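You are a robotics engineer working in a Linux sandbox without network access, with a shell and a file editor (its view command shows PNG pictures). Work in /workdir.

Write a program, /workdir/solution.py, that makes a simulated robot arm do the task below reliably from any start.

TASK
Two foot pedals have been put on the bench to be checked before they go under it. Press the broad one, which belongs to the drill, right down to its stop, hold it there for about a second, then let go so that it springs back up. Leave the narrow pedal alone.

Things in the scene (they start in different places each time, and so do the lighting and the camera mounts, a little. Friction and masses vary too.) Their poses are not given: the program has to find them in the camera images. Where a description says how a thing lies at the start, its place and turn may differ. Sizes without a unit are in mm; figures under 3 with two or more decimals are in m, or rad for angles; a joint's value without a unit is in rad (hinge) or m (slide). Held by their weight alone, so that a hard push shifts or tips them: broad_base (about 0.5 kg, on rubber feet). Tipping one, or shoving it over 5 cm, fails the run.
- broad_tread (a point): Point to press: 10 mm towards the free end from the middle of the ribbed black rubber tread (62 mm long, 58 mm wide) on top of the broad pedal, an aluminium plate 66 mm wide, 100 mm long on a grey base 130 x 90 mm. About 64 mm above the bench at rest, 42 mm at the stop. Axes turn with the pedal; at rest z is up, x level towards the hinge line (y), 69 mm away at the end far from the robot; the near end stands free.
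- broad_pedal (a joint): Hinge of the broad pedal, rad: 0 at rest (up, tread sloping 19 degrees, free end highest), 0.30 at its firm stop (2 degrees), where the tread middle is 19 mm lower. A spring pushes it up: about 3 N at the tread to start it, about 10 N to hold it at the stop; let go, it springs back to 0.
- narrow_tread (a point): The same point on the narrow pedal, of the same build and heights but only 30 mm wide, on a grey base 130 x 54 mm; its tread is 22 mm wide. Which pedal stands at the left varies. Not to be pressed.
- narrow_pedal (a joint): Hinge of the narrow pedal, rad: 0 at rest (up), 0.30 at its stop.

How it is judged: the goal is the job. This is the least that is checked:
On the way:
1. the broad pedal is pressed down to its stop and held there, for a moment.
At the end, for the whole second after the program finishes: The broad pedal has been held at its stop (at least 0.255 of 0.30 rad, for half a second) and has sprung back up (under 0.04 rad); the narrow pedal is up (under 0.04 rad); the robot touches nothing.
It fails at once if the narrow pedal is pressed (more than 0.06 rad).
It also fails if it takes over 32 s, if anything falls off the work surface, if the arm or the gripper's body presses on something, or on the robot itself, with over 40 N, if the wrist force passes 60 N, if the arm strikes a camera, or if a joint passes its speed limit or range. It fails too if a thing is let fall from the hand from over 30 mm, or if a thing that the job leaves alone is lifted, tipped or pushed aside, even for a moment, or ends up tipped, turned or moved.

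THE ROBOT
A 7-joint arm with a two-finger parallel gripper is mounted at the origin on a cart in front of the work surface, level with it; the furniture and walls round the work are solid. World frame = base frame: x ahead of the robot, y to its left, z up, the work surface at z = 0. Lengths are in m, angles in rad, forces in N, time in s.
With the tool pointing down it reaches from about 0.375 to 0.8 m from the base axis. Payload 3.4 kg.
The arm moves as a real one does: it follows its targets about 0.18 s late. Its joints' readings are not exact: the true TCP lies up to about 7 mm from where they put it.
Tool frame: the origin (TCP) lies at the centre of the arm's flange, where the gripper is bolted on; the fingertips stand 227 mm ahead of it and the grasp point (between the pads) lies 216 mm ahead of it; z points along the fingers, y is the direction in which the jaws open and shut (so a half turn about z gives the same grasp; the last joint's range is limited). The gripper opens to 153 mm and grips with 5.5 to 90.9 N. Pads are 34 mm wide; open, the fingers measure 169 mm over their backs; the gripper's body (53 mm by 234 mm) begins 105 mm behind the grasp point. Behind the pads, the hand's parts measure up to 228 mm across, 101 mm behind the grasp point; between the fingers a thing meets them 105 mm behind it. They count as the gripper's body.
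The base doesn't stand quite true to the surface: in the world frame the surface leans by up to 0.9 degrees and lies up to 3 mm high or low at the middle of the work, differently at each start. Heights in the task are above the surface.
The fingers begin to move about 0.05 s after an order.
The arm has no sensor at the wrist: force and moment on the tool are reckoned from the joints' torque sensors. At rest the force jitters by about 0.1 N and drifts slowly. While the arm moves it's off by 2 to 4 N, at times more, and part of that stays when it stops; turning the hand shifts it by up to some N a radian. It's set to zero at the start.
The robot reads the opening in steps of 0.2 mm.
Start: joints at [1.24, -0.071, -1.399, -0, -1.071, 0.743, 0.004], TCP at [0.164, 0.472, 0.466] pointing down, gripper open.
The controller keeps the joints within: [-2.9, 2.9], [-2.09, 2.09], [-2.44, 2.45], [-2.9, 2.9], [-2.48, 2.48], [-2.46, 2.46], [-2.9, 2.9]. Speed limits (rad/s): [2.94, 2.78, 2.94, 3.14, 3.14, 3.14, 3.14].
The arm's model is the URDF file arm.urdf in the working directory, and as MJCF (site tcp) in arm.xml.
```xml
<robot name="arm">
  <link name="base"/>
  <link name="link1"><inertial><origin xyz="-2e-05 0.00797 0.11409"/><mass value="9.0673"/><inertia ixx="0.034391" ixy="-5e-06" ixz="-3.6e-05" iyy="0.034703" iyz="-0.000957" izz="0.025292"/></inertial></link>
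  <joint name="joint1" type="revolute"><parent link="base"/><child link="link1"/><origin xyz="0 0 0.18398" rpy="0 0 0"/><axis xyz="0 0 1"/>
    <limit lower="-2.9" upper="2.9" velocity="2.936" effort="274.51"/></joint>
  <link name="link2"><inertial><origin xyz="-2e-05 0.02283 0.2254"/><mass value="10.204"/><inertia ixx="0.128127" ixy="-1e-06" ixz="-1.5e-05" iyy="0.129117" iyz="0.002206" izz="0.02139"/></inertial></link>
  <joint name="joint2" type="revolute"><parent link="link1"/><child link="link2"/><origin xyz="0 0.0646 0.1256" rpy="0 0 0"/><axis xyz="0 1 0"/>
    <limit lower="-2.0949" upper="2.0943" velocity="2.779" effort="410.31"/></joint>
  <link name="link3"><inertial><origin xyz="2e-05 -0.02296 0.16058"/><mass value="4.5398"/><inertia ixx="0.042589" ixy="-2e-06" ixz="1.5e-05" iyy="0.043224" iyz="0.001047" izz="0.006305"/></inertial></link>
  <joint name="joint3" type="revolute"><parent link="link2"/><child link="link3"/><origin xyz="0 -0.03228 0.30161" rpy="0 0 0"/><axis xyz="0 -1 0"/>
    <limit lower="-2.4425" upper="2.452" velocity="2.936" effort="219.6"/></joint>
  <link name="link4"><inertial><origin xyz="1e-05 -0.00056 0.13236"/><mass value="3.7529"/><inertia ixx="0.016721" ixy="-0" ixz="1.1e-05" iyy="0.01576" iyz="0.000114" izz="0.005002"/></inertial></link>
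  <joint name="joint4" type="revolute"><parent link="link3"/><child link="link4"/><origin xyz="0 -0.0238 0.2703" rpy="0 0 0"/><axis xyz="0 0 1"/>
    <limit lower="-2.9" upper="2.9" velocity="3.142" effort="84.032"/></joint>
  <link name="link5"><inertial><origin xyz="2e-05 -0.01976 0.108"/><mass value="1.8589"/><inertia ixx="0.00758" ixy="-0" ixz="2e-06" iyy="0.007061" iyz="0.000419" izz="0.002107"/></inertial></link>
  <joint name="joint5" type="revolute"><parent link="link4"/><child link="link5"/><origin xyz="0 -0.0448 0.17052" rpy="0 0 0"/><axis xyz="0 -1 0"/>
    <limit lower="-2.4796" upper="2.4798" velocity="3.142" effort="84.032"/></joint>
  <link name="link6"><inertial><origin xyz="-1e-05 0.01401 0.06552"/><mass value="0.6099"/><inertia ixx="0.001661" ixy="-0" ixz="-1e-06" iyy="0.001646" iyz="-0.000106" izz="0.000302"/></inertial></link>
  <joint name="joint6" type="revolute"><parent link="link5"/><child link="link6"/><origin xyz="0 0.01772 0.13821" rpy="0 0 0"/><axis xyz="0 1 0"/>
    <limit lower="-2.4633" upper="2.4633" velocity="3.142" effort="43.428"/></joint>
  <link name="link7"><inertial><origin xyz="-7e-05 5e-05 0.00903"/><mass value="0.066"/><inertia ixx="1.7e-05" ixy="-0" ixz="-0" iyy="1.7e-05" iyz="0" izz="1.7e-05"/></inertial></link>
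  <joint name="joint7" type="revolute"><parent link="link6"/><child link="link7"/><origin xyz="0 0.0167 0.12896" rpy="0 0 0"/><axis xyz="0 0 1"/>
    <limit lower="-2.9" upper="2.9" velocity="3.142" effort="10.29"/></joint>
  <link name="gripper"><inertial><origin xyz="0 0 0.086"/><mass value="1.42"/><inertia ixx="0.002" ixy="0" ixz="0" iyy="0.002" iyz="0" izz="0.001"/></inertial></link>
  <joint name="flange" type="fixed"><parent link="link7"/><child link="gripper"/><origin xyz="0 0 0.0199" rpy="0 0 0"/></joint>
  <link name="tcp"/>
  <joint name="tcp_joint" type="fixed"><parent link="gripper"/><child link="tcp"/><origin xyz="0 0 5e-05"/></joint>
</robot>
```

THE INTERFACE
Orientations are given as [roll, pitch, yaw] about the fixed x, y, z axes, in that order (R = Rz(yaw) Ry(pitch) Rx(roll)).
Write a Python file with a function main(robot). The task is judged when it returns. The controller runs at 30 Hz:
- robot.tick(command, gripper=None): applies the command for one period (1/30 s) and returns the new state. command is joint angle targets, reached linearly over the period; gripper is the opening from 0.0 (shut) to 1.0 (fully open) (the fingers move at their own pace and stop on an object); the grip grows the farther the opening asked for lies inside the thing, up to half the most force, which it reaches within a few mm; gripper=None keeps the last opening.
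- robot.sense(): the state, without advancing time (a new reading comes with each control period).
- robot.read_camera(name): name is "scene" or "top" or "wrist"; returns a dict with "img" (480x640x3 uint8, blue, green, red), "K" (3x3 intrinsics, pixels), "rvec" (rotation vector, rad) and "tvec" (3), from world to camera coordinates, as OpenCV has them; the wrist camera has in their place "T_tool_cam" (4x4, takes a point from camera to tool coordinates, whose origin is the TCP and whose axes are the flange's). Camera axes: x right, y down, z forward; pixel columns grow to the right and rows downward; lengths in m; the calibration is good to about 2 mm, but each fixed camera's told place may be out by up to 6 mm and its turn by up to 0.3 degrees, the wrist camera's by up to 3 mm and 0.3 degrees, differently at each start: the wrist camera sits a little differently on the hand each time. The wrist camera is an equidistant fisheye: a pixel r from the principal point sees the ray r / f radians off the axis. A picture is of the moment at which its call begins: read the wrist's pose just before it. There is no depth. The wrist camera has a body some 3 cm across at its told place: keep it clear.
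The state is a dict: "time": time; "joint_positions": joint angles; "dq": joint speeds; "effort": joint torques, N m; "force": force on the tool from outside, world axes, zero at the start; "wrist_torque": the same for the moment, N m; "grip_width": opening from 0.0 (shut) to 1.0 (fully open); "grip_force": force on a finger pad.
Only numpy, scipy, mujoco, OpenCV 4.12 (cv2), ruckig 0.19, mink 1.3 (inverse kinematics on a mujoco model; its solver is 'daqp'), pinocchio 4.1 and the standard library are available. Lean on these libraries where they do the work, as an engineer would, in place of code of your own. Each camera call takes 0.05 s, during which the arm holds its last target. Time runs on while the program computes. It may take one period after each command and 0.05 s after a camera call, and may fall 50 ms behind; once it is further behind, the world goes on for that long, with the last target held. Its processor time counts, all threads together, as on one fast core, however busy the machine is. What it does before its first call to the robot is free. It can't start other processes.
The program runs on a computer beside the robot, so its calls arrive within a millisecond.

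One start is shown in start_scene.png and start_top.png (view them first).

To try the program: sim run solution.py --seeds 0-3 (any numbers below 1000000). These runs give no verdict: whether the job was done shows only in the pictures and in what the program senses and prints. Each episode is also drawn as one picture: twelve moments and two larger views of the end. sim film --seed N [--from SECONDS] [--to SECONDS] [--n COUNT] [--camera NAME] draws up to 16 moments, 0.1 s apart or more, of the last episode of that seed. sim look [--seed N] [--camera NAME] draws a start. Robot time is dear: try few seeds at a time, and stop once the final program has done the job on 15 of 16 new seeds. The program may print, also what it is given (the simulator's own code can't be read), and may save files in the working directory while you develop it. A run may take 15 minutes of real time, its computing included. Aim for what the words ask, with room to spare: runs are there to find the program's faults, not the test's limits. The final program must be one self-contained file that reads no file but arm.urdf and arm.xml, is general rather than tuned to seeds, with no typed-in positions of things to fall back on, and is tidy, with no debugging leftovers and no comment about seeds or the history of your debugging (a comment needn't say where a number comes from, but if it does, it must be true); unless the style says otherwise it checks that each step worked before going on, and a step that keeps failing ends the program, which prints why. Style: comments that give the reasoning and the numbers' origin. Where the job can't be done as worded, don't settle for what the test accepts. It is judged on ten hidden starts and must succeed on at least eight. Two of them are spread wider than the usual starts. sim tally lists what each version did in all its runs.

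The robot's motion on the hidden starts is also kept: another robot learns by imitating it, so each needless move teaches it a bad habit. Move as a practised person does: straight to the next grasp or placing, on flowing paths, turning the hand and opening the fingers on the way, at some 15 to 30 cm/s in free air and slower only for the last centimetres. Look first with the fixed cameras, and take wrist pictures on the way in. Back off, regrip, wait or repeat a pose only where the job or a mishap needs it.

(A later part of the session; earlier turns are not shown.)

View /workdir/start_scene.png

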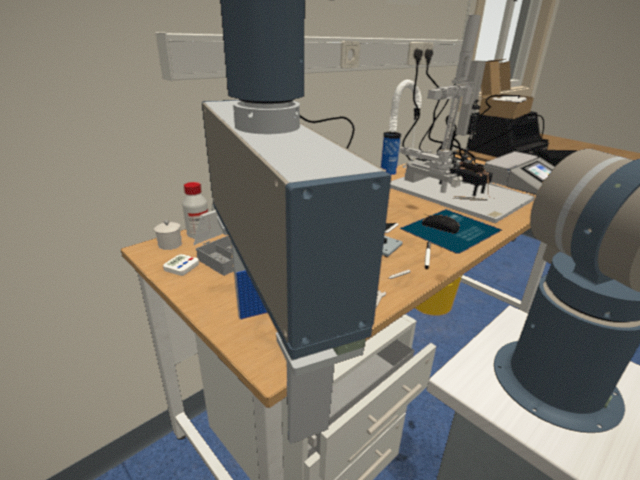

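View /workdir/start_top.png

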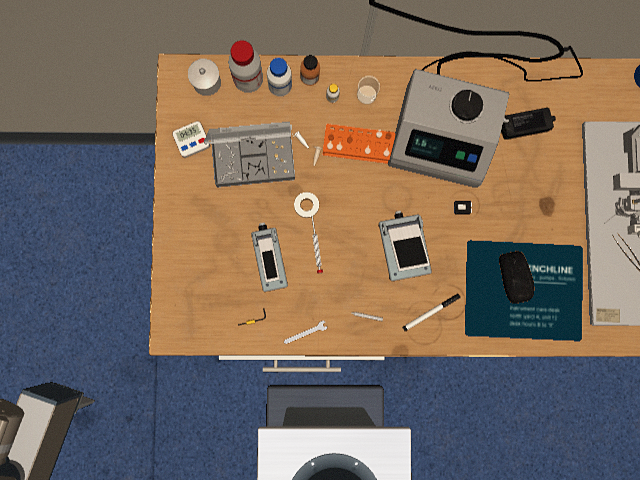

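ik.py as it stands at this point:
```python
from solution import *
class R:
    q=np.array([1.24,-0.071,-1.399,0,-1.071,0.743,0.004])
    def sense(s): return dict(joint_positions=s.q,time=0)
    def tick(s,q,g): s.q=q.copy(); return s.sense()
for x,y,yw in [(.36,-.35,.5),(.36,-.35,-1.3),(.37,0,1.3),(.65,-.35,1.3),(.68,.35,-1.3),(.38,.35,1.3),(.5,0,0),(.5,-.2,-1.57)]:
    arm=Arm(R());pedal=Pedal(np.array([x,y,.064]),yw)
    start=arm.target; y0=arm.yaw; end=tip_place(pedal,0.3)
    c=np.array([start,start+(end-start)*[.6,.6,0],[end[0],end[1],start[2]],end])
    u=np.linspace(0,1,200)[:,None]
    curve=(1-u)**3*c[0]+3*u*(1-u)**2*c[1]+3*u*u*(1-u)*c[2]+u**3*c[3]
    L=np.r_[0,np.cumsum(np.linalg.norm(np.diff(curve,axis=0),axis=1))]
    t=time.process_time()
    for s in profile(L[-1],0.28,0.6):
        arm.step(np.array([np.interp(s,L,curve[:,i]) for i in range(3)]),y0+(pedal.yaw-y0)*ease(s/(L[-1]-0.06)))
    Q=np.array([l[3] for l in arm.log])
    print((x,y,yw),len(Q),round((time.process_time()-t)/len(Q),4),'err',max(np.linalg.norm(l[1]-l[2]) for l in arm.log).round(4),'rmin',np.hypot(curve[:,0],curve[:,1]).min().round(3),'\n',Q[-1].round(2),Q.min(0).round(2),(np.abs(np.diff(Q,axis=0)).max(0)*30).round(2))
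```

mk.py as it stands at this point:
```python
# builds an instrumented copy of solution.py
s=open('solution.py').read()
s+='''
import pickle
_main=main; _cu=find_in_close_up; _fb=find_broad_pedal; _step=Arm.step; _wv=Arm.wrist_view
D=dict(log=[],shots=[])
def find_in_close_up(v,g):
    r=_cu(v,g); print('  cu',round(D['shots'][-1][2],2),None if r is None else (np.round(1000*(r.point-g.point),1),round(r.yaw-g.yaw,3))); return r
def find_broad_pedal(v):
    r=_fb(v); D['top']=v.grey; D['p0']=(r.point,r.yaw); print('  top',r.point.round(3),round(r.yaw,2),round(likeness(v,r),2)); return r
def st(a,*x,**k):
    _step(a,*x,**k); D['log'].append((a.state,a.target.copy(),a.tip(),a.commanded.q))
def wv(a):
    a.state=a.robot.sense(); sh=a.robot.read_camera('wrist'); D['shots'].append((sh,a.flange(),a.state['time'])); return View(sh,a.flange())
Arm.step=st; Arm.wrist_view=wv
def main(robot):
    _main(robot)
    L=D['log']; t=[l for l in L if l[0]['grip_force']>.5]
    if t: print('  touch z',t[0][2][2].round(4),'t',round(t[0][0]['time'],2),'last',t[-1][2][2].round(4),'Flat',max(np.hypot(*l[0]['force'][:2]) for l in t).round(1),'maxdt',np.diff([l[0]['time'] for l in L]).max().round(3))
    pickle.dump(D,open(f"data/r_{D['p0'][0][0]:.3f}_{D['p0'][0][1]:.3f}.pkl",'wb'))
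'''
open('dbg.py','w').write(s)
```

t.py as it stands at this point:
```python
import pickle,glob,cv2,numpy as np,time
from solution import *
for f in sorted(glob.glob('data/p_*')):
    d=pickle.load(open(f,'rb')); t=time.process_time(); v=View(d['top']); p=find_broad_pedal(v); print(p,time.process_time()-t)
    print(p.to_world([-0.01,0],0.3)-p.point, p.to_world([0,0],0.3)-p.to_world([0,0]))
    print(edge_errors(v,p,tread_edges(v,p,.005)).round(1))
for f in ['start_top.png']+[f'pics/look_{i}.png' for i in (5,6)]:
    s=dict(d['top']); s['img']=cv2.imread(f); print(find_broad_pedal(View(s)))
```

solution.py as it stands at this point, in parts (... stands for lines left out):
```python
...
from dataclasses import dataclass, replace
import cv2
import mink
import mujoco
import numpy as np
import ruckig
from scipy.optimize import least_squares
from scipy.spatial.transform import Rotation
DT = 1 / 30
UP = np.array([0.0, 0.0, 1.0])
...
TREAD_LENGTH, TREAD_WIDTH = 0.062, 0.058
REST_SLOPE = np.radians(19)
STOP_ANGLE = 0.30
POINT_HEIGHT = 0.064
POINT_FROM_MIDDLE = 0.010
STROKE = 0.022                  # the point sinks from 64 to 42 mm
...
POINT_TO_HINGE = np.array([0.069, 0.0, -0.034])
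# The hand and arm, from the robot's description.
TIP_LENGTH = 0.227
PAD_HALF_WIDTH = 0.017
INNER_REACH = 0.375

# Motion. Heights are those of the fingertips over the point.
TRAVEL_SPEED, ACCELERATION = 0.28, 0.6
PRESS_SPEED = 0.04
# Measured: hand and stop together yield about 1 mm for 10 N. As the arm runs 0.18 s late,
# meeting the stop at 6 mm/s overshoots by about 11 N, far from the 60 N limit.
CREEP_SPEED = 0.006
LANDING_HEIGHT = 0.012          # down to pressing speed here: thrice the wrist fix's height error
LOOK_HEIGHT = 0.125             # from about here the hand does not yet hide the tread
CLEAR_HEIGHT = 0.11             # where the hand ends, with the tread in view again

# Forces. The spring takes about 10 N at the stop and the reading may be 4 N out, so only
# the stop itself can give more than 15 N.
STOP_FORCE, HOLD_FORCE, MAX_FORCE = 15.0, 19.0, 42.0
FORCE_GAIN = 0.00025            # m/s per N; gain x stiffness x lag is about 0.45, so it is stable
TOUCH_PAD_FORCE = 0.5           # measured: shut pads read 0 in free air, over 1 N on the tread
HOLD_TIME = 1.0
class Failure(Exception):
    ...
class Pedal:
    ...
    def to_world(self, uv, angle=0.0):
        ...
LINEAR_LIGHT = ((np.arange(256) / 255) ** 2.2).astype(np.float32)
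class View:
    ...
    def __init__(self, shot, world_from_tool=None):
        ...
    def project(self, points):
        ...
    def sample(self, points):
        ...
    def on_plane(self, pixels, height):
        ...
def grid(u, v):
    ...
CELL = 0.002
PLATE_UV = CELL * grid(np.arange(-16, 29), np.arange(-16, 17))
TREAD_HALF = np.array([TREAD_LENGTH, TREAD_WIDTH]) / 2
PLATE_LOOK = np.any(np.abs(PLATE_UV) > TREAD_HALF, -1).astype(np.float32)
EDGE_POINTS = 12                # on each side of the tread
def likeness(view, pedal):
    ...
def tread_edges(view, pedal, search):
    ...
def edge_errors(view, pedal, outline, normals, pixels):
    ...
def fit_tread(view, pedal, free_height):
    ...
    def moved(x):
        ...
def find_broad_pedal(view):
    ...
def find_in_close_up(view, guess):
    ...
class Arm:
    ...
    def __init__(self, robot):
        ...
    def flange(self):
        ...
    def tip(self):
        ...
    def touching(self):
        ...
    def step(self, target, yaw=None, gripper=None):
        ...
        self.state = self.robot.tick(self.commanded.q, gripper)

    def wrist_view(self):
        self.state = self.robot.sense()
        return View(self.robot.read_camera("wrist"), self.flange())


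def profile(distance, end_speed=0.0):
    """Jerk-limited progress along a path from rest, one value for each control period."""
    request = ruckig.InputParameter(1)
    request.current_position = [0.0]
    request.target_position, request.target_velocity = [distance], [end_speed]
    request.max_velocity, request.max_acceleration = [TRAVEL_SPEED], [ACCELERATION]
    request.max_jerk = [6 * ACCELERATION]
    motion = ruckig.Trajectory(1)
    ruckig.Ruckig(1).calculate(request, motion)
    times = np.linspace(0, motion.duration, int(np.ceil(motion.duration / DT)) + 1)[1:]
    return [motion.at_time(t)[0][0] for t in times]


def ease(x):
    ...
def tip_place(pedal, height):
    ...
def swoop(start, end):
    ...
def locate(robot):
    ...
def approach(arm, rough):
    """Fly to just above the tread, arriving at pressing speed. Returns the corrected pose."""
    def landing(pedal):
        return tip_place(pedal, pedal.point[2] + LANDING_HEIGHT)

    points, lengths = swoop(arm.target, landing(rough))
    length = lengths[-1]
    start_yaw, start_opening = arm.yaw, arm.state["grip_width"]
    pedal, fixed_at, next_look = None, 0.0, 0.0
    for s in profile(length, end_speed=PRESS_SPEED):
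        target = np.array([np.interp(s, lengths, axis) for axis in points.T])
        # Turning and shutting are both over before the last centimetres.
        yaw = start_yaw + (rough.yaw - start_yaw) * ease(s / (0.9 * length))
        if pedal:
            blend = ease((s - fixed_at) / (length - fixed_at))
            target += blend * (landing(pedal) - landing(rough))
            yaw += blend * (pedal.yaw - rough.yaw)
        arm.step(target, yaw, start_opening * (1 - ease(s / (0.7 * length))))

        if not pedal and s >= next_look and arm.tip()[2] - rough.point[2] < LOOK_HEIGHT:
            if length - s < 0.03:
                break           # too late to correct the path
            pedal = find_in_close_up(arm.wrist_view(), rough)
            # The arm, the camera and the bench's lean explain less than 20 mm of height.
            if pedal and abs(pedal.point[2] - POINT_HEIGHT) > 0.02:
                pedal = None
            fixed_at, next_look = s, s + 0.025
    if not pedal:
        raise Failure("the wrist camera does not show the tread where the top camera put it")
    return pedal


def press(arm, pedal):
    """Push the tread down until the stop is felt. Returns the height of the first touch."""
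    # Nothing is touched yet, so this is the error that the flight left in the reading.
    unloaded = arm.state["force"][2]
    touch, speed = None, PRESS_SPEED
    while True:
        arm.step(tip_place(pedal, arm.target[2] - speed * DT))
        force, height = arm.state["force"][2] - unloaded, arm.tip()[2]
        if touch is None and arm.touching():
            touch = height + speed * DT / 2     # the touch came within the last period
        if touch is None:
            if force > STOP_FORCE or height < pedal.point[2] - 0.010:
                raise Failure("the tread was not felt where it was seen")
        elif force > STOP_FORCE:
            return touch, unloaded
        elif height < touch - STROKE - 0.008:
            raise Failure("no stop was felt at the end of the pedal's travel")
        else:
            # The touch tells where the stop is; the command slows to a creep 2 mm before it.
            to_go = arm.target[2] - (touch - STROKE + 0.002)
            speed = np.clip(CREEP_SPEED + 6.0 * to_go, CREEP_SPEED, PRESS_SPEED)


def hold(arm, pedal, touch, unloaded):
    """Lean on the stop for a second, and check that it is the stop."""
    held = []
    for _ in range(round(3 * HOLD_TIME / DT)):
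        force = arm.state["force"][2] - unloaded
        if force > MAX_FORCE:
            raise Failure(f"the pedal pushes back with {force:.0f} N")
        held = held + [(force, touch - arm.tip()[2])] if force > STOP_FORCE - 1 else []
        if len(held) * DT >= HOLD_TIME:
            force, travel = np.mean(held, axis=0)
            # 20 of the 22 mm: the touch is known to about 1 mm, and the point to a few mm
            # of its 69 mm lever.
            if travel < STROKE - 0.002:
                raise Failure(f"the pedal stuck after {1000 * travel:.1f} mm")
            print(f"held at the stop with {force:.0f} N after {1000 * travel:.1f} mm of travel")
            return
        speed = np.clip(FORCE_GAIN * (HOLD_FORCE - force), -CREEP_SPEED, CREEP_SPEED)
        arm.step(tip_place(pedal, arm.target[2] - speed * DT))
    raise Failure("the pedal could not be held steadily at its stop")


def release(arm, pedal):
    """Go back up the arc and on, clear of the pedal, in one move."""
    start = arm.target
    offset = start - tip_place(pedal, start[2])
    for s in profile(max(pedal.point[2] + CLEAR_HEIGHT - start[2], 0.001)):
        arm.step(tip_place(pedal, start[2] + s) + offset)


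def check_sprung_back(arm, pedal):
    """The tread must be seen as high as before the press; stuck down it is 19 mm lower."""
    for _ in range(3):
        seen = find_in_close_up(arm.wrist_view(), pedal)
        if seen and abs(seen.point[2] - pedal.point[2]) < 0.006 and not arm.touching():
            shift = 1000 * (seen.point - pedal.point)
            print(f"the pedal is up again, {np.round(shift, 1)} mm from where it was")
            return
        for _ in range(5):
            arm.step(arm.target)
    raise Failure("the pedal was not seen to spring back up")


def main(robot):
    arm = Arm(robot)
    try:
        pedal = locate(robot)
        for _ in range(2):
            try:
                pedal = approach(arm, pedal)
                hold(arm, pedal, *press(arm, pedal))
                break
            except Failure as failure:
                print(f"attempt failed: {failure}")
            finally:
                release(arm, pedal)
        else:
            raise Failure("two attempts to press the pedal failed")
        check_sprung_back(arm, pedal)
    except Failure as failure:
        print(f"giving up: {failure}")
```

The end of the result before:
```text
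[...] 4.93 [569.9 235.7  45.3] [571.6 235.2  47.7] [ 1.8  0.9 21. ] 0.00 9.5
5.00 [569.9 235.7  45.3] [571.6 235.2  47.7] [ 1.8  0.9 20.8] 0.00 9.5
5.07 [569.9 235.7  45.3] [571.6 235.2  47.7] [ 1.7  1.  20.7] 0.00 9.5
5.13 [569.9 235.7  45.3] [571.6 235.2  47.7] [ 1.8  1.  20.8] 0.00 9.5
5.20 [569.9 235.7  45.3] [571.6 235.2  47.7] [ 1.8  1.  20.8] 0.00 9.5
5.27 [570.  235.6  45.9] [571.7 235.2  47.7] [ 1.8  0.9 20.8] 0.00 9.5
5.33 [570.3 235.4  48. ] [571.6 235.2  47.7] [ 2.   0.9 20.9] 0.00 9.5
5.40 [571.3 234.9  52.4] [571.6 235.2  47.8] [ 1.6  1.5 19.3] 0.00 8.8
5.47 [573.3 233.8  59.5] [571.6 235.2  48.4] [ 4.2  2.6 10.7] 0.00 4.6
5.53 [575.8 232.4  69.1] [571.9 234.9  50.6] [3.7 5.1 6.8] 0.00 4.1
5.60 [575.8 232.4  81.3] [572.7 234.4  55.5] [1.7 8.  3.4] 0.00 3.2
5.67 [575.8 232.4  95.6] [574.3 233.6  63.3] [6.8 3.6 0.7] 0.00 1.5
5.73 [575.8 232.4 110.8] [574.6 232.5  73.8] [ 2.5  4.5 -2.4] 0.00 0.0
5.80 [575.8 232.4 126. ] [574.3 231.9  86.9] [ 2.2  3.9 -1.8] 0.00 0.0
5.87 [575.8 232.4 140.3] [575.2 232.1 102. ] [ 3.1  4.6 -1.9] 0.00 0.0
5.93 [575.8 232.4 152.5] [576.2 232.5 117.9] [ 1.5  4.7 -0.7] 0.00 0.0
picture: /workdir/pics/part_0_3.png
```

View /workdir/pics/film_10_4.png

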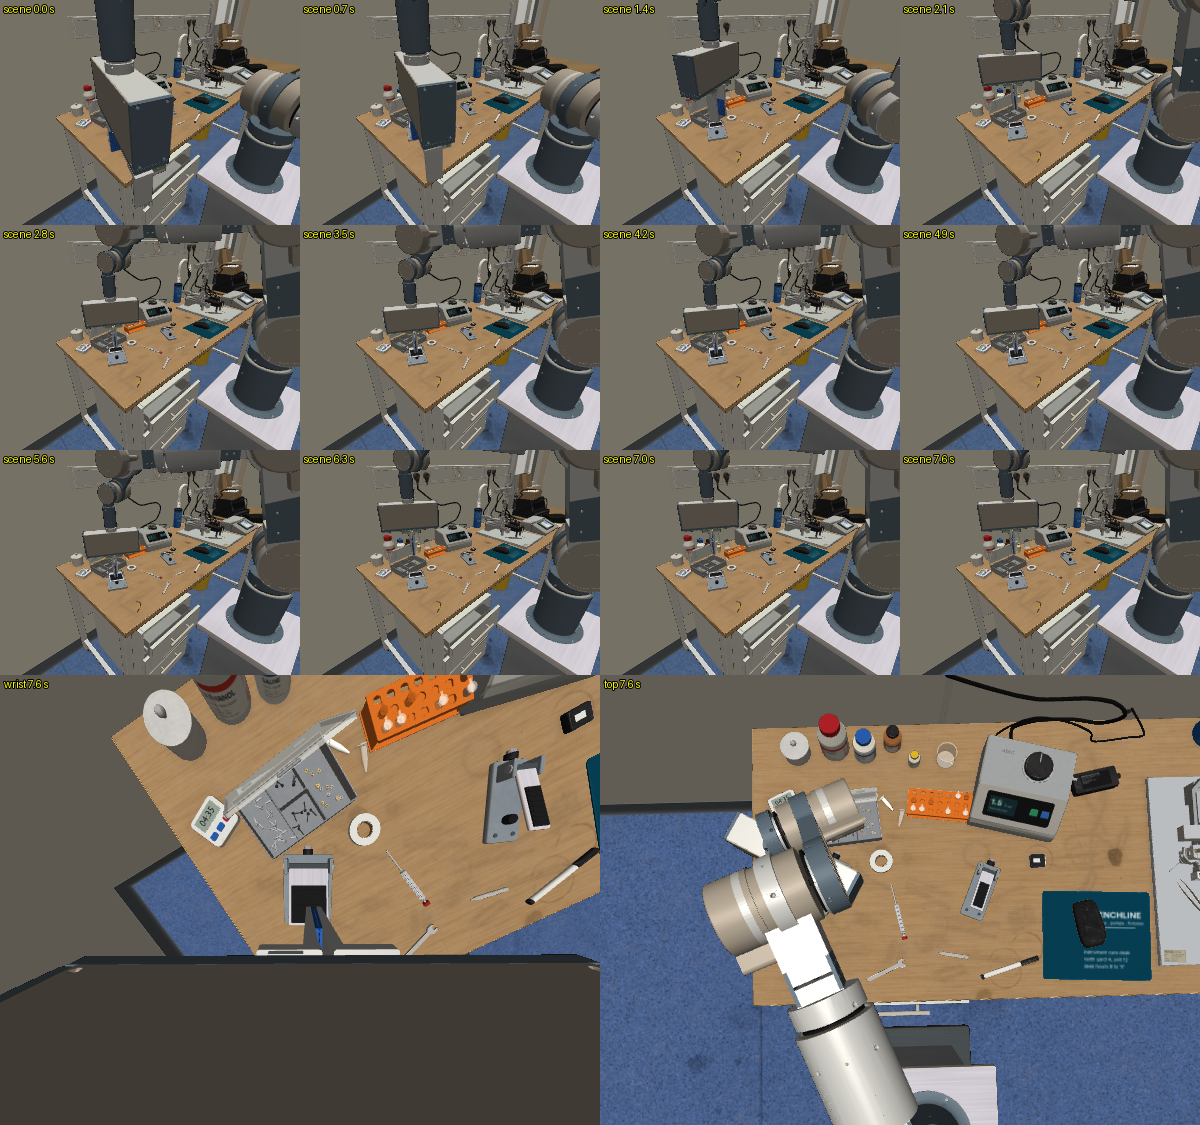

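```bash
cd /workdir; python3 - <<'E'
s=open('solution.py').read()
def r(a,b):
    global s
    assert s.count(a)==1,a
    s=s.replace(a,b)
r('''PRESS_SPEED = 0.04
# Measured: hand and stop together yield about 1 mm for 10 N. As the arm runs 0.18 s late,
# meeting the stop at 6 mm/s overshoots by about 11 N, far from the 60 N limit.
''','''TURN_RATE = 1.6                 # rad/s, half the last joint's limit
PRESS_SPEED = 0.04
# Measured: at the stop each mm commanded adds some 10 N. As the arm runs 0.18 s late,
# meeting it at 6 mm/s can overshoot by about 11 N, which stays far from the 60 N limit.
''')
r("# down to pressing speed here: thrice the wrist fix's height error","# down to pressing speed here; the wrist fix is good to a few mm")
r("def profile(distance, end_speed=0.0):","def profile(distance, top_speed=TRAVEL_SPEED, end_speed=0.0):")
r("[TRAVEL_SPEED], [ACCELERATION]","[top_speed], [ACCELERATION]")
r('''    pedal, fixed_at, next_look = None, 0.0, 0.0
    for s in profile(length, end_speed=PRESS_SPEED):
''','''    # Turning and shutting are both over before the last centimetres. A long turn on a short
    # path slows the flight; an eased turn peaks at 1.5 times its mean rate.
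    turn, turn_length, shut_length = rough.yaw - start_yaw, 0.9 * length, 0.7 * length
    speed = np.clip(TURN_RATE * turn_length / (1.5 * abs(turn) + 1e-6), PRESS_SPEED, TRAVEL_SPEED)
    pedal, fixed_at, next_look = None, 0.0, 0.0
    for s in profile(length, speed, end_speed=PRESS_SPEED):
''')
r('''        # Turning and shutting are both over before the last centimetres.
        yaw = start_yaw + (rough.yaw - start_yaw) * ease(s / (0.9 * length))
''','''        yaw = start_yaw + turn * ease(s / turn_length)
''')
r("ease(s / (0.7 * length))","ease(s / shut_length)")
a=s.index("def press(");b=s.index("def hold(")
s=s[:a]+'''def press(arm, pedal):
    """Push the tread down until the stop is felt.

    Returns the height of the first touch and the upward force read before it.
    """
    # Moving leaves an error of some N in the force, so it is zeroed on the last free stretch.
    free_readings = []
    while not arm.touching():
        free_readings.append(arm.state["force"][2])
        if free_readings[-1] > STOP_FORCE or arm.tip()[2] < pedal.point[2] - 0.010:
            raise Failure("the tread was not felt where it was seen")
        arm.step(tip_place(pedal, arm.target[2] - PRESS_SPEED * DT))
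    if not free_readings:
        raise Failure("the fingers touched something well above the tread")
    unloaded = np.median(free_readings)
    touch = arm.tip()[2] + PRESS_SPEED * DT / 2     # it came within the last period

    # The touch tells where the stop is, better than the cameras do. The command slows in
    # step with the way left, so that it reaches that height at a creep.
    stop = touch - STROKE
    while arm.state["force"][2] - unloaded < STOP_FORCE:
        if arm.target[2] < stop - 0.010:
            raise Failure("no stop was felt at the end of the pedal's travel")
        speed = np.clip(CREEP_SPEED + 6.0 * (arm.target[2] - stop), CREEP_SPEED, PRESS_SPEED)
        arm.step(tip_place(pedal, arm.target[2] - speed * DT))
    return touch, unloaded


'''+s[b:]
r('''            # 20 of the 22 mm: the touch is known to about 1 mm, and the point to a few mm
            # of its 69 mm lever.
            if travel < STROKE - 0.002:''','''            # Allow 1 mm for the height of the touch, and 1.5 mm for pressing up to 5 mm
            # nearer the hinge than the point.
            if travel < STROKE - 0.0025:''')
r('''        held = held + [(force, touch - arm.tip()[2])] if force > STOP_FORCE - 1 else []
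''','''        if force > STOP_FORCE - 1:              # 1 N of slack for noise
            held.append((force, touch - arm.tip()[2]))
        else:
            held.clear()
''')
open('solution.py','w').write(s)
E
cat > ik.py <<'E'
import solution as S
from solution import *
import itertools
class R:
    def __init__(s): s.q=np.array([1.24,-0.071,-1.399,0,-1.071,0.743,0.004]); s.Q=[s.q]
    def sense(s): return dict(joint_positions=s.q,time=0,grip_width=1)
    def tick(s,q,g): s.q=q.copy(); s.Q.append(s.q); return s.sense()
Arm.wrist_view=lambda a:None
S.find_in_close_up=lambda v,g:g
w=[]
for x,y,yw in itertools.product((.35,.5,.68),(-.35,0,.38),(-1.6,0,1.6)):
    r=R();arm=Arm(r);p=Pedal(np.array([x,y,.064]),yw); approach(arm,p)
    Q=np.array(r.Q); w.append((len(Q)/30,np.abs(np.diff(Q,axis=0)).max()*30,np.abs(Q[:,6]).max(),-Q[:,2].min(),np.linalg.norm(arm.tip()-arm.target)))
print(np.max(w,0).round(4))
E
python3 ik.py; python3 mk.py; sim run dbg.py --seeds 100-107 | grep -v drawn
```

```text
[4.3333 1.389  2.4105 2.0513 0.    ]
seed 100: ran (7.08 s)
  peaks (forces smoothed over 0.04 s; joint_speed as a share of its limit): {'wrist_N': 20.93, 'joint_speed': 0.32}
  printed:
      top [0.438 0.243 0.064] -0.43 0.98
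      cu 1.82 (array([ 4.9, 11.3, -2.1]), np.float64(-0.016))
    held at the stop with 20 N after 21.8 mm of travel
      cu 5.73 (array([-1.4,  2.1,  5.7]), np.float64(0.013))
    the pedal is up again, [-1.4  2.1  5.7] mm from where it was
      touch z 0.0659 t 2.8 last 0.0656 Flat 7.8 maxdt 0.083
seed 101: ran (8.22 s)
  peaks (forces smoothed over 0.04 s; joint_speed as a share of its limit): {'wrist_N': 20.61, 'joint_speed': 0.22}
  printed:
      top [ 0.553 -0.012  0.064] 0.17 0.97
      cu 2.58 (array([4. , 1.6, 4.7]), np.float64(-0.009))
    held at the stop with 20 N after 22.5 mm of travel
      cu 6.87 (array([-0.7, -0.9, -1.5]), np.float64(0.002))
    the pedal is up again, [-0.7 -0.9 -1.5] mm from where it was
      touch z 0.0665 t 3.73 last 0.0647 Flat 5.6 maxdt 0.083
seed 102: ran (7.38 s)
  peaks (forces smoothed over 0.04 s; joint_speed as a share of its limit): {'wrist_N': 21.73, 'joint_speed': 0.21}
  printed:
      top [0.489 0.138 0.064] -0.25 0.98
      cu 2.12 (array([-0.5, -2.1, -0.4]), np.float64(-0.003))
    held at the stop with 21 N after 21.2 mm of travel
      cu 6.03 (array([-0.7, -0.2, -1.2]), np.float64(0.001))
    the pedal is up again, [-0.7 -0.2 -1.2] mm from where it was
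      touch z 0.0644 t 3.17 last 0.0652 Flat 4.3 maxdt 0.083
seed 103: ran (8.35 s)
  peaks (forces smoothed over 0.04 s; joint_speed as a share of its limit): {'wrist_N': 19.9, 'joint_speed': 0.23}
  printed:
      top [ 0.564 -0.064  0.064] 0.37 0.97
      cu 2.68 (array([  3.7, -12.2,   2.5]), np.float64(-0.009))
    held at the stop with 19 N after 23.2 mm of travel
      cu 7.0 (array([-0.8, -1.2, -1.6]), np.float64(0.003))
    the pedal is up again, [-0.8 -1.2 -1.6] mm from where it was
      touch z 0.0659 t 3.83 last 0.0648 Flat 3.1 maxdt 0.083
seed 104: ran (7.42 s)
  peaks (forces smoothed over 0.04 s; joint_speed as a share of its limit): {'wrist_N': 20.41, 'joint_speed': 0.36}
  printed:
      top [0.483 0.311 0.064] -0.69 0.97
      cu 1.98 (array([9.2, 3.6, 3.5]), np.float64(-0.001))
    held at the stop with 20 N after 22.1 mm of travel
      cu 6.07 (array([-0.6,  0.6,  0.6]), np.float64(0.001))
    the pedal is up again, [-0.6  0.6  0.6] mm from where it was
      touch z 0.0684 t 3.07 last 0.0679 Flat 5.8 maxdt 0.083
seed 105: ran (7.12 s)
  peaks (forces smoothed over 0.04 s; joint_speed as a share of its limit): {'wrist_N': 21.21, 'joint_speed': 0.2}
  printed:
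      top [0.454 0.234 0.064] 0.01 0.98
      cu 1.82 (array([-0. , -7.9,  5.5]), np.float64(0.003))
    held at the stop with 21 N after 21.5 mm of travel
      cu 5.77 (array([-1.1,  0.2,  1.1]), np.float64(-0.001))
    the pedal is up again, [-1.1  0.2  1.1] mm from where it was
      touch z 0.0688 t 2.87 last 0.0696 Flat 6.7 maxdt 0.083
seed 106: ran (8.38 s)
  peaks (forces smoothed over 0.04 s; joint_speed as a share of its limit): {'wrist_N': 19.93, 'joint_speed': 0.23}
  printed:
      top [ 0.556 -0.085  0.064] -0.19 0.97
      cu 2.75 (array([6.6, 5.1, 5.9]), np.float64(-0.002))
    held at the stop with 20 N after 22.2 mm of travel
      cu 7.03 (array([ 0.3, -0.5, -1.4]), np.float64(0.003))
    the pedal is up again, [ 0.3 -0.5 -1.4] mm from where it was
      touch z 0.0662 t 3.97 last 0.0651 Flat 6.0 maxdt 0.083
seed 107: ran (7.22 s)
  peaks (forces smoothed over 0.04 s; joint_speed as a share of its limit): {'wrist_N': 21.88, 'joint_speed': 0.2}
  printed:
      top [0.455 0.222 0.064] 0.29 0.98
      cu 1.85 (array([8.4, 9.1, 1.9]), np.float64(0.001))
    held at the stop with 21 N after 21.8 mm of travel
      cu 5.87 (array([-0.3, -0.6, -1.2]), np.float64(0.0))
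    the pedal is up again, [-0.3 -0.6 -1.2] mm from where it was
      touch z 0.0653 t 2.9 last 0.0658 Flat 6.1 maxdt 0.083
8 run
```

```bash
cd /workdir; cat > c.py <<'E'
import pickle,glob,sys
from solution import *
out=[]
for f in ['data/r_0.438_0.243.pkl','data/r_0.454_0.234.pkl']:
    d=pickle.load(open(f,'rb')); p=Pedal(*d['p0']); row=[]
    for sh,fl,t in d['shots']:
        v=View(sh,fl); p=find_in_close_up(v,p); o,n,px=tread_edges(v,p,.005)
        print(p,edge_errors(v,p,o,n,px).round(1))
        c=v.project(p.to_world([0,0])).astype(int)-60
        im=cv2.resize(sh['img'][c[1]:c[1]+120,c[0]:c[0]+120],None,fx=5,fy=5,interpolation=cv2.INTER_NEAREST)
        for q in px: cv2.circle(im,tuple(((q-c+.5)*5).astype(int).tolist()),2,(0,0,255),-1)
        row.append(im)
    out.append(np.hstack(row))
cv2.imwrite('m.png',np.vstack(out))
E
python3 c.py
```

View /workdir/m.png

```text
Pedal(point=array([0.44294168, 0.25375798, 0.06191775]), yaw=np.float64(-0.443051799900002)) [-0.1 -0.   0.1 -0.2 -0.2 -0.1 -0.2 -0.1 -0.1 -0.2 -0.3 -0.3 -0.3 -0.3
 -0.2  0.1 -0.1 -0.1 -0.1 -0.1 -0.2 -0.2 -0.  -0.1 -0.2 -0.3 -0.2 -0.2
 -0.2 -0.1 -0.2 -0.2 -0.1 -0.1 -0.1  0.2 -0.1 -0.1 -0.1 -0.1 -0.1 -0.1
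 -0.2 -0.2 -0.2 -0.2 -0.3 -0.1]
Pedal(point=array([0.44156787, 0.25589321, 0.06766645]), yaw=np.float64(-0.4304057635621154)) [-0.1 -0.1 -0.  -0.1  0.   0.   0.1  0.1  0.1  0.   0.1  0.1  0.1  0.1
 -0.   0.1  0.1  0.1  0.   0.1 -0.  -0.1 -0.  -0.  -0.   0.  -0.   0.1
  0.   0.1  0.1  0.1  0.  -0.  -0.   0.   0.   0.1 -0.1]
Pedal(point=array([0.45435529, 0.22599936, 0.06952649]), yaw=np.float64(0.013773982849906791)) [-0.   0.  -0.  -0.   0.1  0.1  0.1  0.1 -0.  -0.   0.   0.  -0.  -0.
  0.  -0.   0.1  0.1  0.   0.1  0.1  0.   0.  -0.  -0.   0.1 -0.   0.1
  0.   0.1 -0.   0.1  0.  -0.   0.  -0.   0.   0.   0.1  0.1 -0.   0.1
  0.1  0.  -0.   0.   0.  -0. ]
Pedal(point=array([0.45323747, 0.22622587, 0.07067514]), yaw=np.float64(0.012948358274991882)) [-0.  -0.  -0.  -0.1 -0.   0.  -0.  -0.  -0.1 -0.  -0.1 -0.  -0.1 -0.
 -0.1 -0.2 -0.1  0.   0.  -0.  -0.1 -0.1 -0.1 -0.1 -0.1 -0.  -0.   0.1
  0.1  0.   0.  -0.1  0.  -0.  -0.1  0.   0.  -0.9]
```

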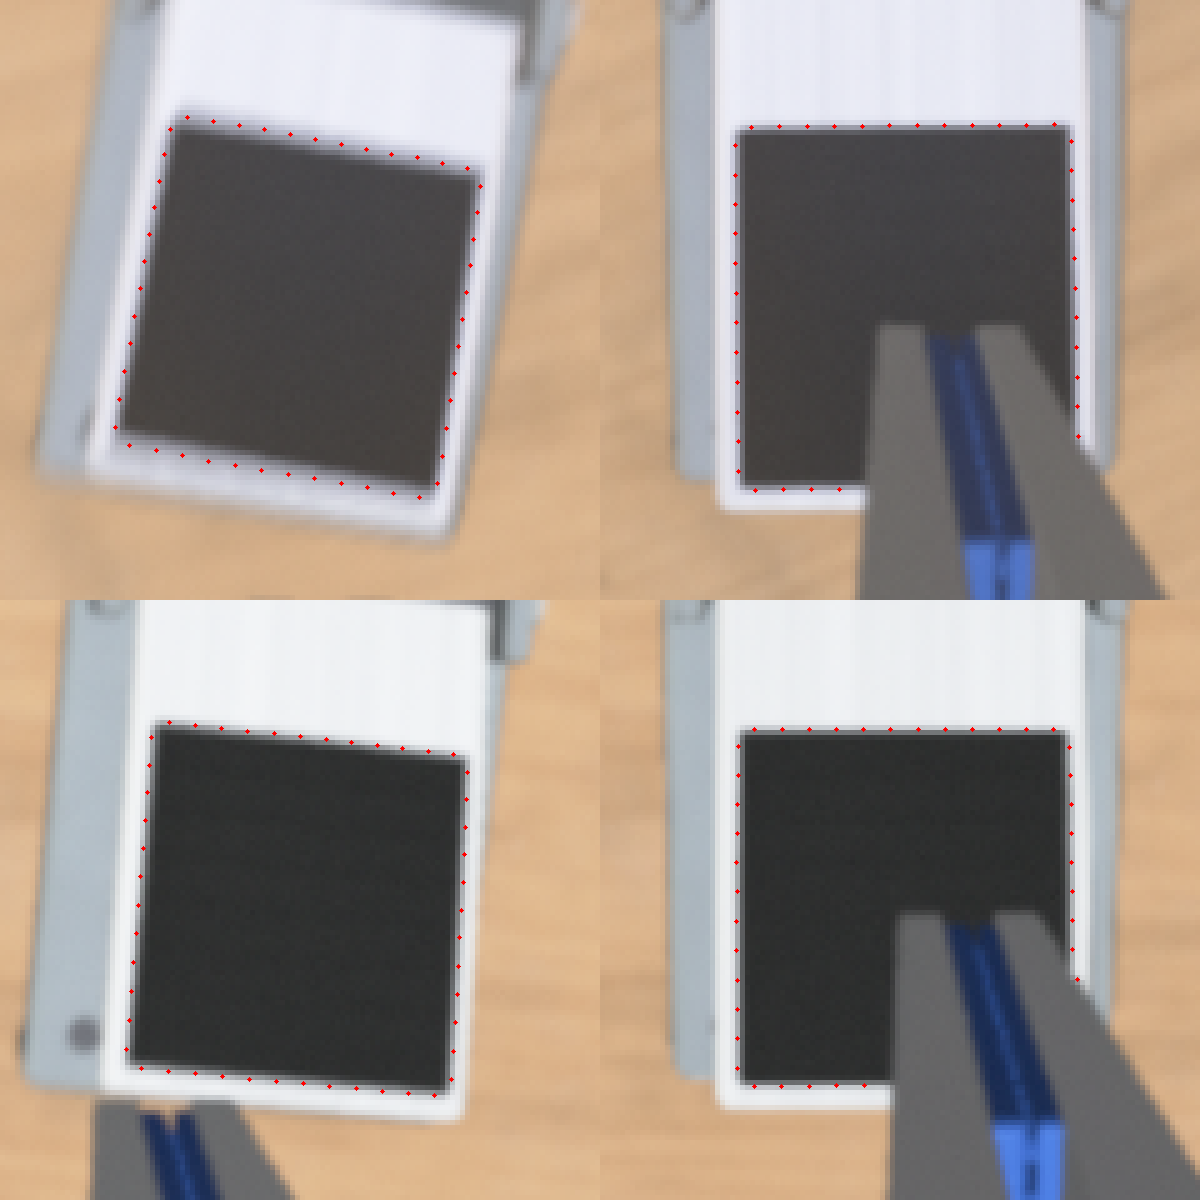

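```bash
cd /workdir; python3 - <<'E'
s=open('solution.py').read()
def r(a,b):
    global s
    assert s.count(a)==1,a
    s=s.replace(a,b)
r("; the wrist fix is good to a few mm","; blur can put the fix 5 mm out")
r('''def check_sprung_back(arm, pedal):
    """The tread must be seen as high as before the press; stuck down it is 19 mm lower."""''','''def check_sprung_back(arm, pedal, touch):
    """The tread must be seen at the height where it was first felt.

    Stuck down it would be some 20 mm lower; 6 mm allows for the wrist camera's errors.
    """''')
r("abs(seen.point[2] - pedal.point[2]) < 0.006","abs(seen.point[2] - touch) < 0.006")
r('''            shift = 1000 * (seen.point - pedal.point)
            print(f"the pedal is up again, {np.round(shift, 1)} mm from where it was")
''','''            rise, slide = seen.point[2] - touch, np.hypot(*(seen.point - pedal.point)[:2])
            print(f"the pedal is up again: {1000 * rise:+.1f} mm in height and "
                  f"{1000 * slide:.1f} mm sideways from where it was")
''')
r('''                hold(arm, pedal, *press(arm, pedal))
''','''                touch, unloaded = press(arm, pedal)
                hold(arm, pedal, touch, unloaded)
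''')
r("        check_sprung_back(arm, pedal)\n","        check_sprung_back(arm, pedal, touch)\n")
r('''    def landing(pedal):''','''    def landing(pedal):''')
open('solution.py','w').write(s)
open('inj.py','w').write(s+'''
_cu=find_in_close_up; _rel=release; blind=[True]
def find_in_close_up(v,g): return None if blind[0] else _cu(v,g)
def release(a,p): blind[0]=False; _rel(a,p)
''')
E
sim run inj.py --seeds 7 | grep -v drawn; sim run solution.py --seeds 200-207
```

```text
seed 7: ran (10.13 s)
  peaks (forces smoothed over 0.04 s; joint_speed as a share of its limit): {'wrist_N': 18.46, 'joint_speed': 0.25}
  printed:
    attempt failed: the wrist camera does not show the tread where the top camera put it
    held at the stop with 19 N after 22.4 mm of travel
    the pedal is up again: -1.7 mm in height and 0.7 mm sideways from where it was
1 run
seed 200: ran (6.95 s)
  peaks (forces smoothed over 0.04 s; joint_speed as a share of its limit): {'wrist_N': 22.7, 'joint_speed': 0.26}
  printed:
    held at the stop with 22 N after 20.9 mm of travel
    the pedal is up again: +0.4 mm in height and 1.5 mm sideways from where it was
seed 201: ran (6.95 s)
  peaks (forces smoothed over 0.04 s; joint_speed as a share of its limit): {'wrist_N': 21.4, 'joint_speed': 0.2}
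  printed:
    held at the stop with 20 N after 21.7 mm of travel
    the pedal is up again: -1.7 mm in height and 0.3 mm sideways from where it was
seed 202: ran (7.28 s)
  peaks (forces smoothed over 0.04 s; joint_speed as a share of its limit): {'wrist_N': 20.9, 'joint_speed': 0.19}
  printed:
    held at the stop with 21 N after 22.0 mm of travel
    the pedal is up again: -3.9 mm in height and 0.1 mm sideways from where it was
seed 203: ran (7.22 s)
  peaks (forces smoothed over 0.04 s; joint_speed as a share of its limit): {'wrist_N': 23.38, 'joint_speed': 0.31}
  printed:
    held at the stop with 21 N after 22.6 mm of travel
    the pedal is up again: -3.2 mm in height and 1.7 mm sideways from where it was
seed 204: ran (7.08 s)
  peaks (forces smoothed over 0.04 s; joint_speed as a share of its limit): {'wrist_N': 21.47, 'joint_speed': 0.24}
  printed:
    held at the stop with 20 N after 22.5 mm of travel
    the pedal is up again: -1.6 mm in height and 0.7 mm sideways from where it was
seed 205: ran (6.98 s)
  peaks (forces smoothed over 0.04 s; joint_speed as a share of its limit): {'wrist_N': 20.71, 'joint_speed': 0.28}
  printed:
    held at the stop with 21 N after 21.1 mm of travel
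    the pedal is up again: +1.6 mm in height and 0.6 mm sideways from where it was
seed 206: ran (7.18 s)
  peaks (forces smoothed over 0.04 s; joint_speed as a share of its limit): {'wrist_N': 23.89, 'joint_speed': 0.23}
  printed:
    held at the stop with 23 N after 20.8 mm of travel
    the pedal is up again: +0.7 mm in height and 1.1 mm sideways from where it was
seed 207: ran (7.75 s)
  peaks (forces smoothed over 0.04 s; joint_speed as a share of its limit): {'wrist_N': 22.68, 'joint_speed': 0.25}
  printed:
    held at the stop with 21 N after 21.8 mm of travel
    the pedal is up again: +1.5 mm in height and 0.9 mm sideways from where it was
seed 200 drawn, picture: /workdir/pics/film_27_200.png
seed 201 drawn, picture: /workdir/pics/film_27_201.png
seed 202 drawn, picture: /workdir/pics/film_27_202.png
seed 203 drawn, picture: /workdir/pics/film_27_203.png
seed 204 drawn, picture: /workdir/pics/film_27_204.png
seed 205 drawn, picture: /workdir/pics/film_27_205.png
seed 206 drawn, picture: /workdir/pics/film_27_206.png
seed 207 drawn, picture: /workdir/pics/film_27_207.png
8 run
```

```bash
cd /workdir; sim run solution.py --seeds 208-215; python3 - <<'E'
import cv2,glob,numpy as np,re
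F=sorted([f for f in glob.glob('pics/film_*_2[01][0-9].png')],key=lambda f:f[-7:])
I=[cv2.resize(cv2.imread(f)[675:,:600],(400,300),interpolation=cv2.INTER_AREA) for f in F]
cv2.imwrite('m.png',np.vstack([np.hstack(I[i:i+4]) for i in range(0,16,4)]))
E
sim film --seed 202 --from 2.2 --to 6.2 --n 12 --camera wrist
```

View /workdir/m.png

```text
seed 208: ran (7.15 s)
  peaks (forces smoothed over 0.04 s; joint_speed as a share of its limit): {'wrist_N': 20.38, 'joint_speed': 0.23}
  printed:
    held at the stop with 20 N after 21.6 mm of travel
    the pedal is up again: +1.3 mm in height and 0.9 mm sideways from where it was
seed 209: ran (8.15 s)
  peaks (forces smoothed over 0.04 s; joint_speed as a share of its limit): {'wrist_N': 20.32, 'joint_speed': 0.23}
  printed:
    held at the stop with 20 N after 22.6 mm of travel
    the pedal is up again: +0.1 mm in height and 0.6 mm sideways from where it was
seed 210: ran (7.95 s)
  peaks (forces smoothed over 0.04 s; joint_speed as a share of its limit): {'wrist_N': 20.26, 'joint_speed': 0.23}
  printed:
    held at the stop with 20 N after 21.9 mm of travel
    the pedal is up again: -0.9 mm in height and 2.1 mm sideways from where it was
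seed 211: ran (7.42 s)
  peaks (forces smoothed over 0.04 s; joint_speed as a share of its limit): {'wrist_N': 21.88, 'joint_speed': 0.21}
  printed:
    held at the stop with 21 N after 21.6 mm of travel
    the pedal is up again: +0.6 mm in height and 1.1 mm sideways from where it was
seed 212: ran (7.28 s)
  peaks (forces smoothed over 0.04 s; joint_speed as a share of its limit): {'wrist_N': 22.73, 'joint_speed': 0.2}
  printed:
    held at the stop with 21 N after 22.2 mm of travel
    the pedal is up again: +0.3 mm in height and 3.0 mm sideways from where it was
seed 213: ran (8.18 s)
  peaks (forces smoothed over 0.04 s; joint_speed as a share of its limit): {'wrist_N': 22.54, 'joint_speed': 0.23}
  printed:
    held at the stop with 21 N after 22.8 mm of travel
    the pedal is up again: +0.2 mm in height and 0.6 mm sideways from where it was
seed 214: ran (7.45 s)
  peaks (forces smoothed over 0.04 s; joint_speed as a share of its limit): {'wrist_N': 22.58, 'joint_speed': 0.22}
  printed:
    held at the stop with 22 N after 21.7 mm of travel
    the pedal is up again: -0.3 mm in height and 0.9 mm sideways from where it was
seed 215: ran (7.45 s)
  peaks (forces smoothed over 0.04 s; joint_speed as a share of its limit): {'wrist_N': 22.17, 'joint_speed': 0.22}
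  printed:
    held at the stop with 21 N after 22.0 mm of travel
    the pedal is up again: -2.2 mm in height and 1.5 mm sideways from where it was
seed 208 drawn, picture: /workdir/pics/film_35_208.png
seed 209 drawn, picture: /workdir/pics/film_35_209.png
seed 210 drawn, picture: /workdir/pics/film_35_210.png
seed 211 drawn, picture: /workdir/pics/film_35_211.png
seed 212 drawn, picture: /workdir/pics/film_35_212.png
seed 213 drawn, picture: /workdir/pics/film_35_213.png
seed 214 drawn, picture: /workdir/pics/film_35_214.png
seed 215 drawn, picture: /workdir/pics/film_35_215.png
8 run
picture: /workdir/pics/part_1_202.png
```

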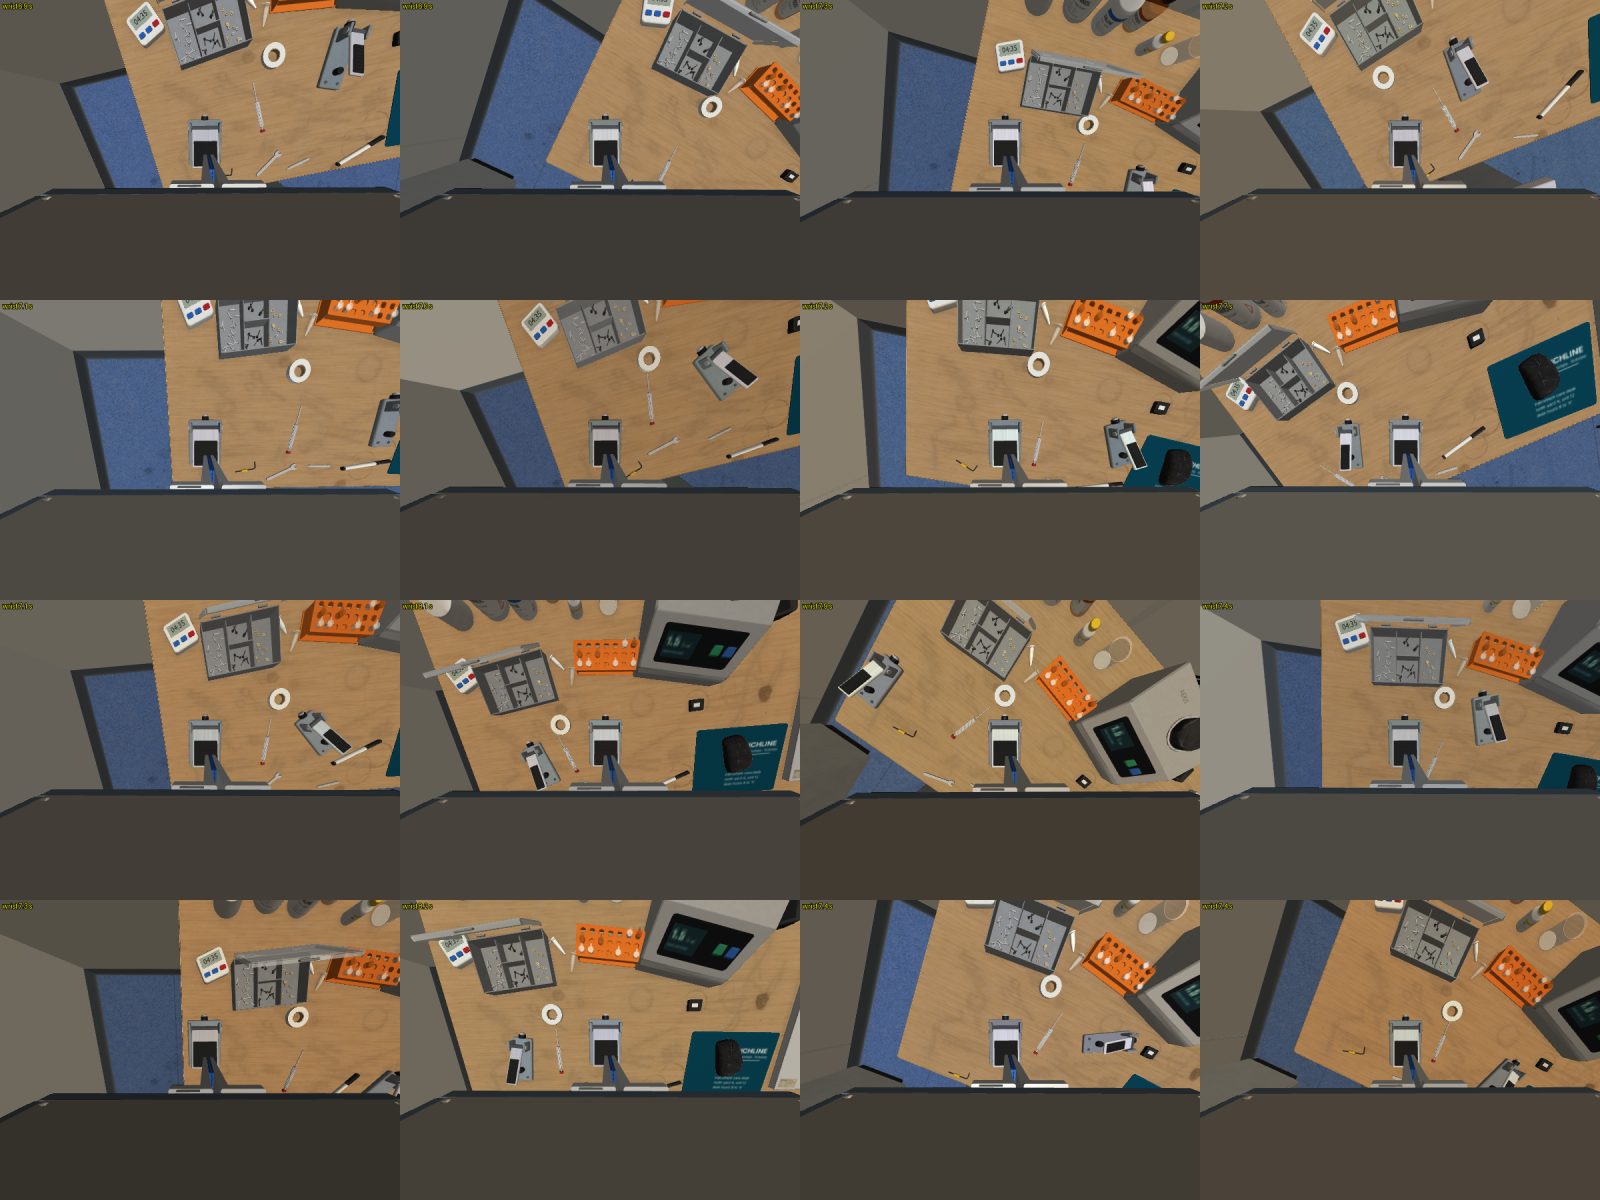

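View /workdir/pics/part_1_202.png

```bash
cd /workdir; cat > t.py <<'E'
import pickle,glob
from solution import *
bad=n=0
for f in sorted(glob.glob('data/p_*')):
    s=pickle.load(open(f,'rb'))['top']; p=find_broad_pedal(View(s))
    for g in (.4,.6,1.3,1.7):
        t=dict(s,img=np.clip(s['img']*g+np.random.randn(480,640,3)*3,0,255).astype(np.uint8)); q=find_broad_pedal(View(t)); n+=1
        if q is None or np.linalg.norm(q.point-p.point)>.003 or abs(q.yaw-p.yaw)>.05: bad+=1; print(f,g,q)
print(bad,'bad of',n)
E
python3 t.py; sim tally; mkdir -p dev; mv a.py b.py c.py t.py v.py ik.py mk.py dbg.py exp.py inj.py probe.py m.png w0.png w1.png data dev/; grep -n -i "dbg\|seed\|pickle" solution.py; ls
```

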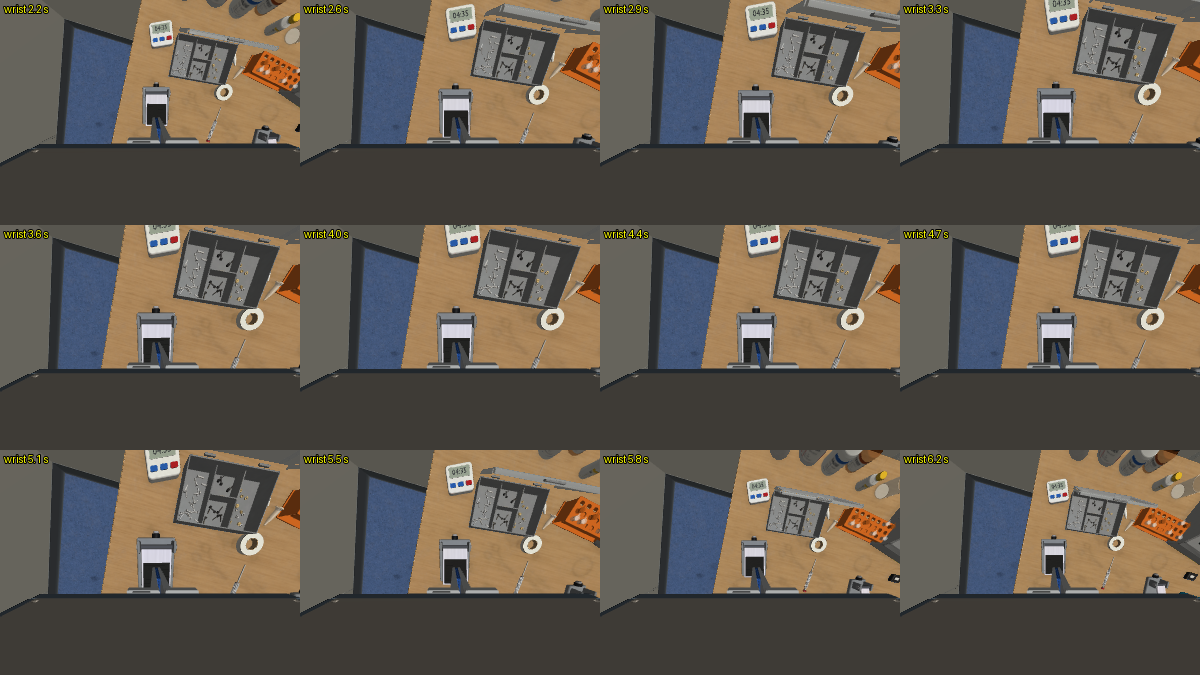

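```text
0 bad of 16
version 1, probe.py: 4 runs, on seeds 1-4; peak wrist force 0 N, highest fall 0 mm, largest shift of a thing to be left alone 0 mm
version 2, exp.py: 2 runs, on seeds 1-2; peak wrist force 26 N, highest fall 0 mm, largest shift of a thing to be left alone 0 mm
version 3, dbg.py: 4 runs, on seeds 1-4; peak wrist force 22 N, highest fall 0 mm, largest shift of a thing to be left alone 0 mm
version 4, dbg.py: 8 runs, on seeds 100-107; peak wrist force 22 N, highest fall 0 mm, largest shift of a thing to be left alone 0 mm
version 5, inj.py: 1 runs, on seeds 7; peak wrist force 18 N, highest fall 0 mm, largest shift of a thing to be left alone 0 mm
version 6, solution.py as it stands: 16 runs, on seeds 200-215; peak wrist force 24 N, highest fall 0 mm, largest shift of a thing to be left alone 0 mm
arm.urdf
arm.xml
dev
pics
solution.py
start_scene.png
start_top.png
```

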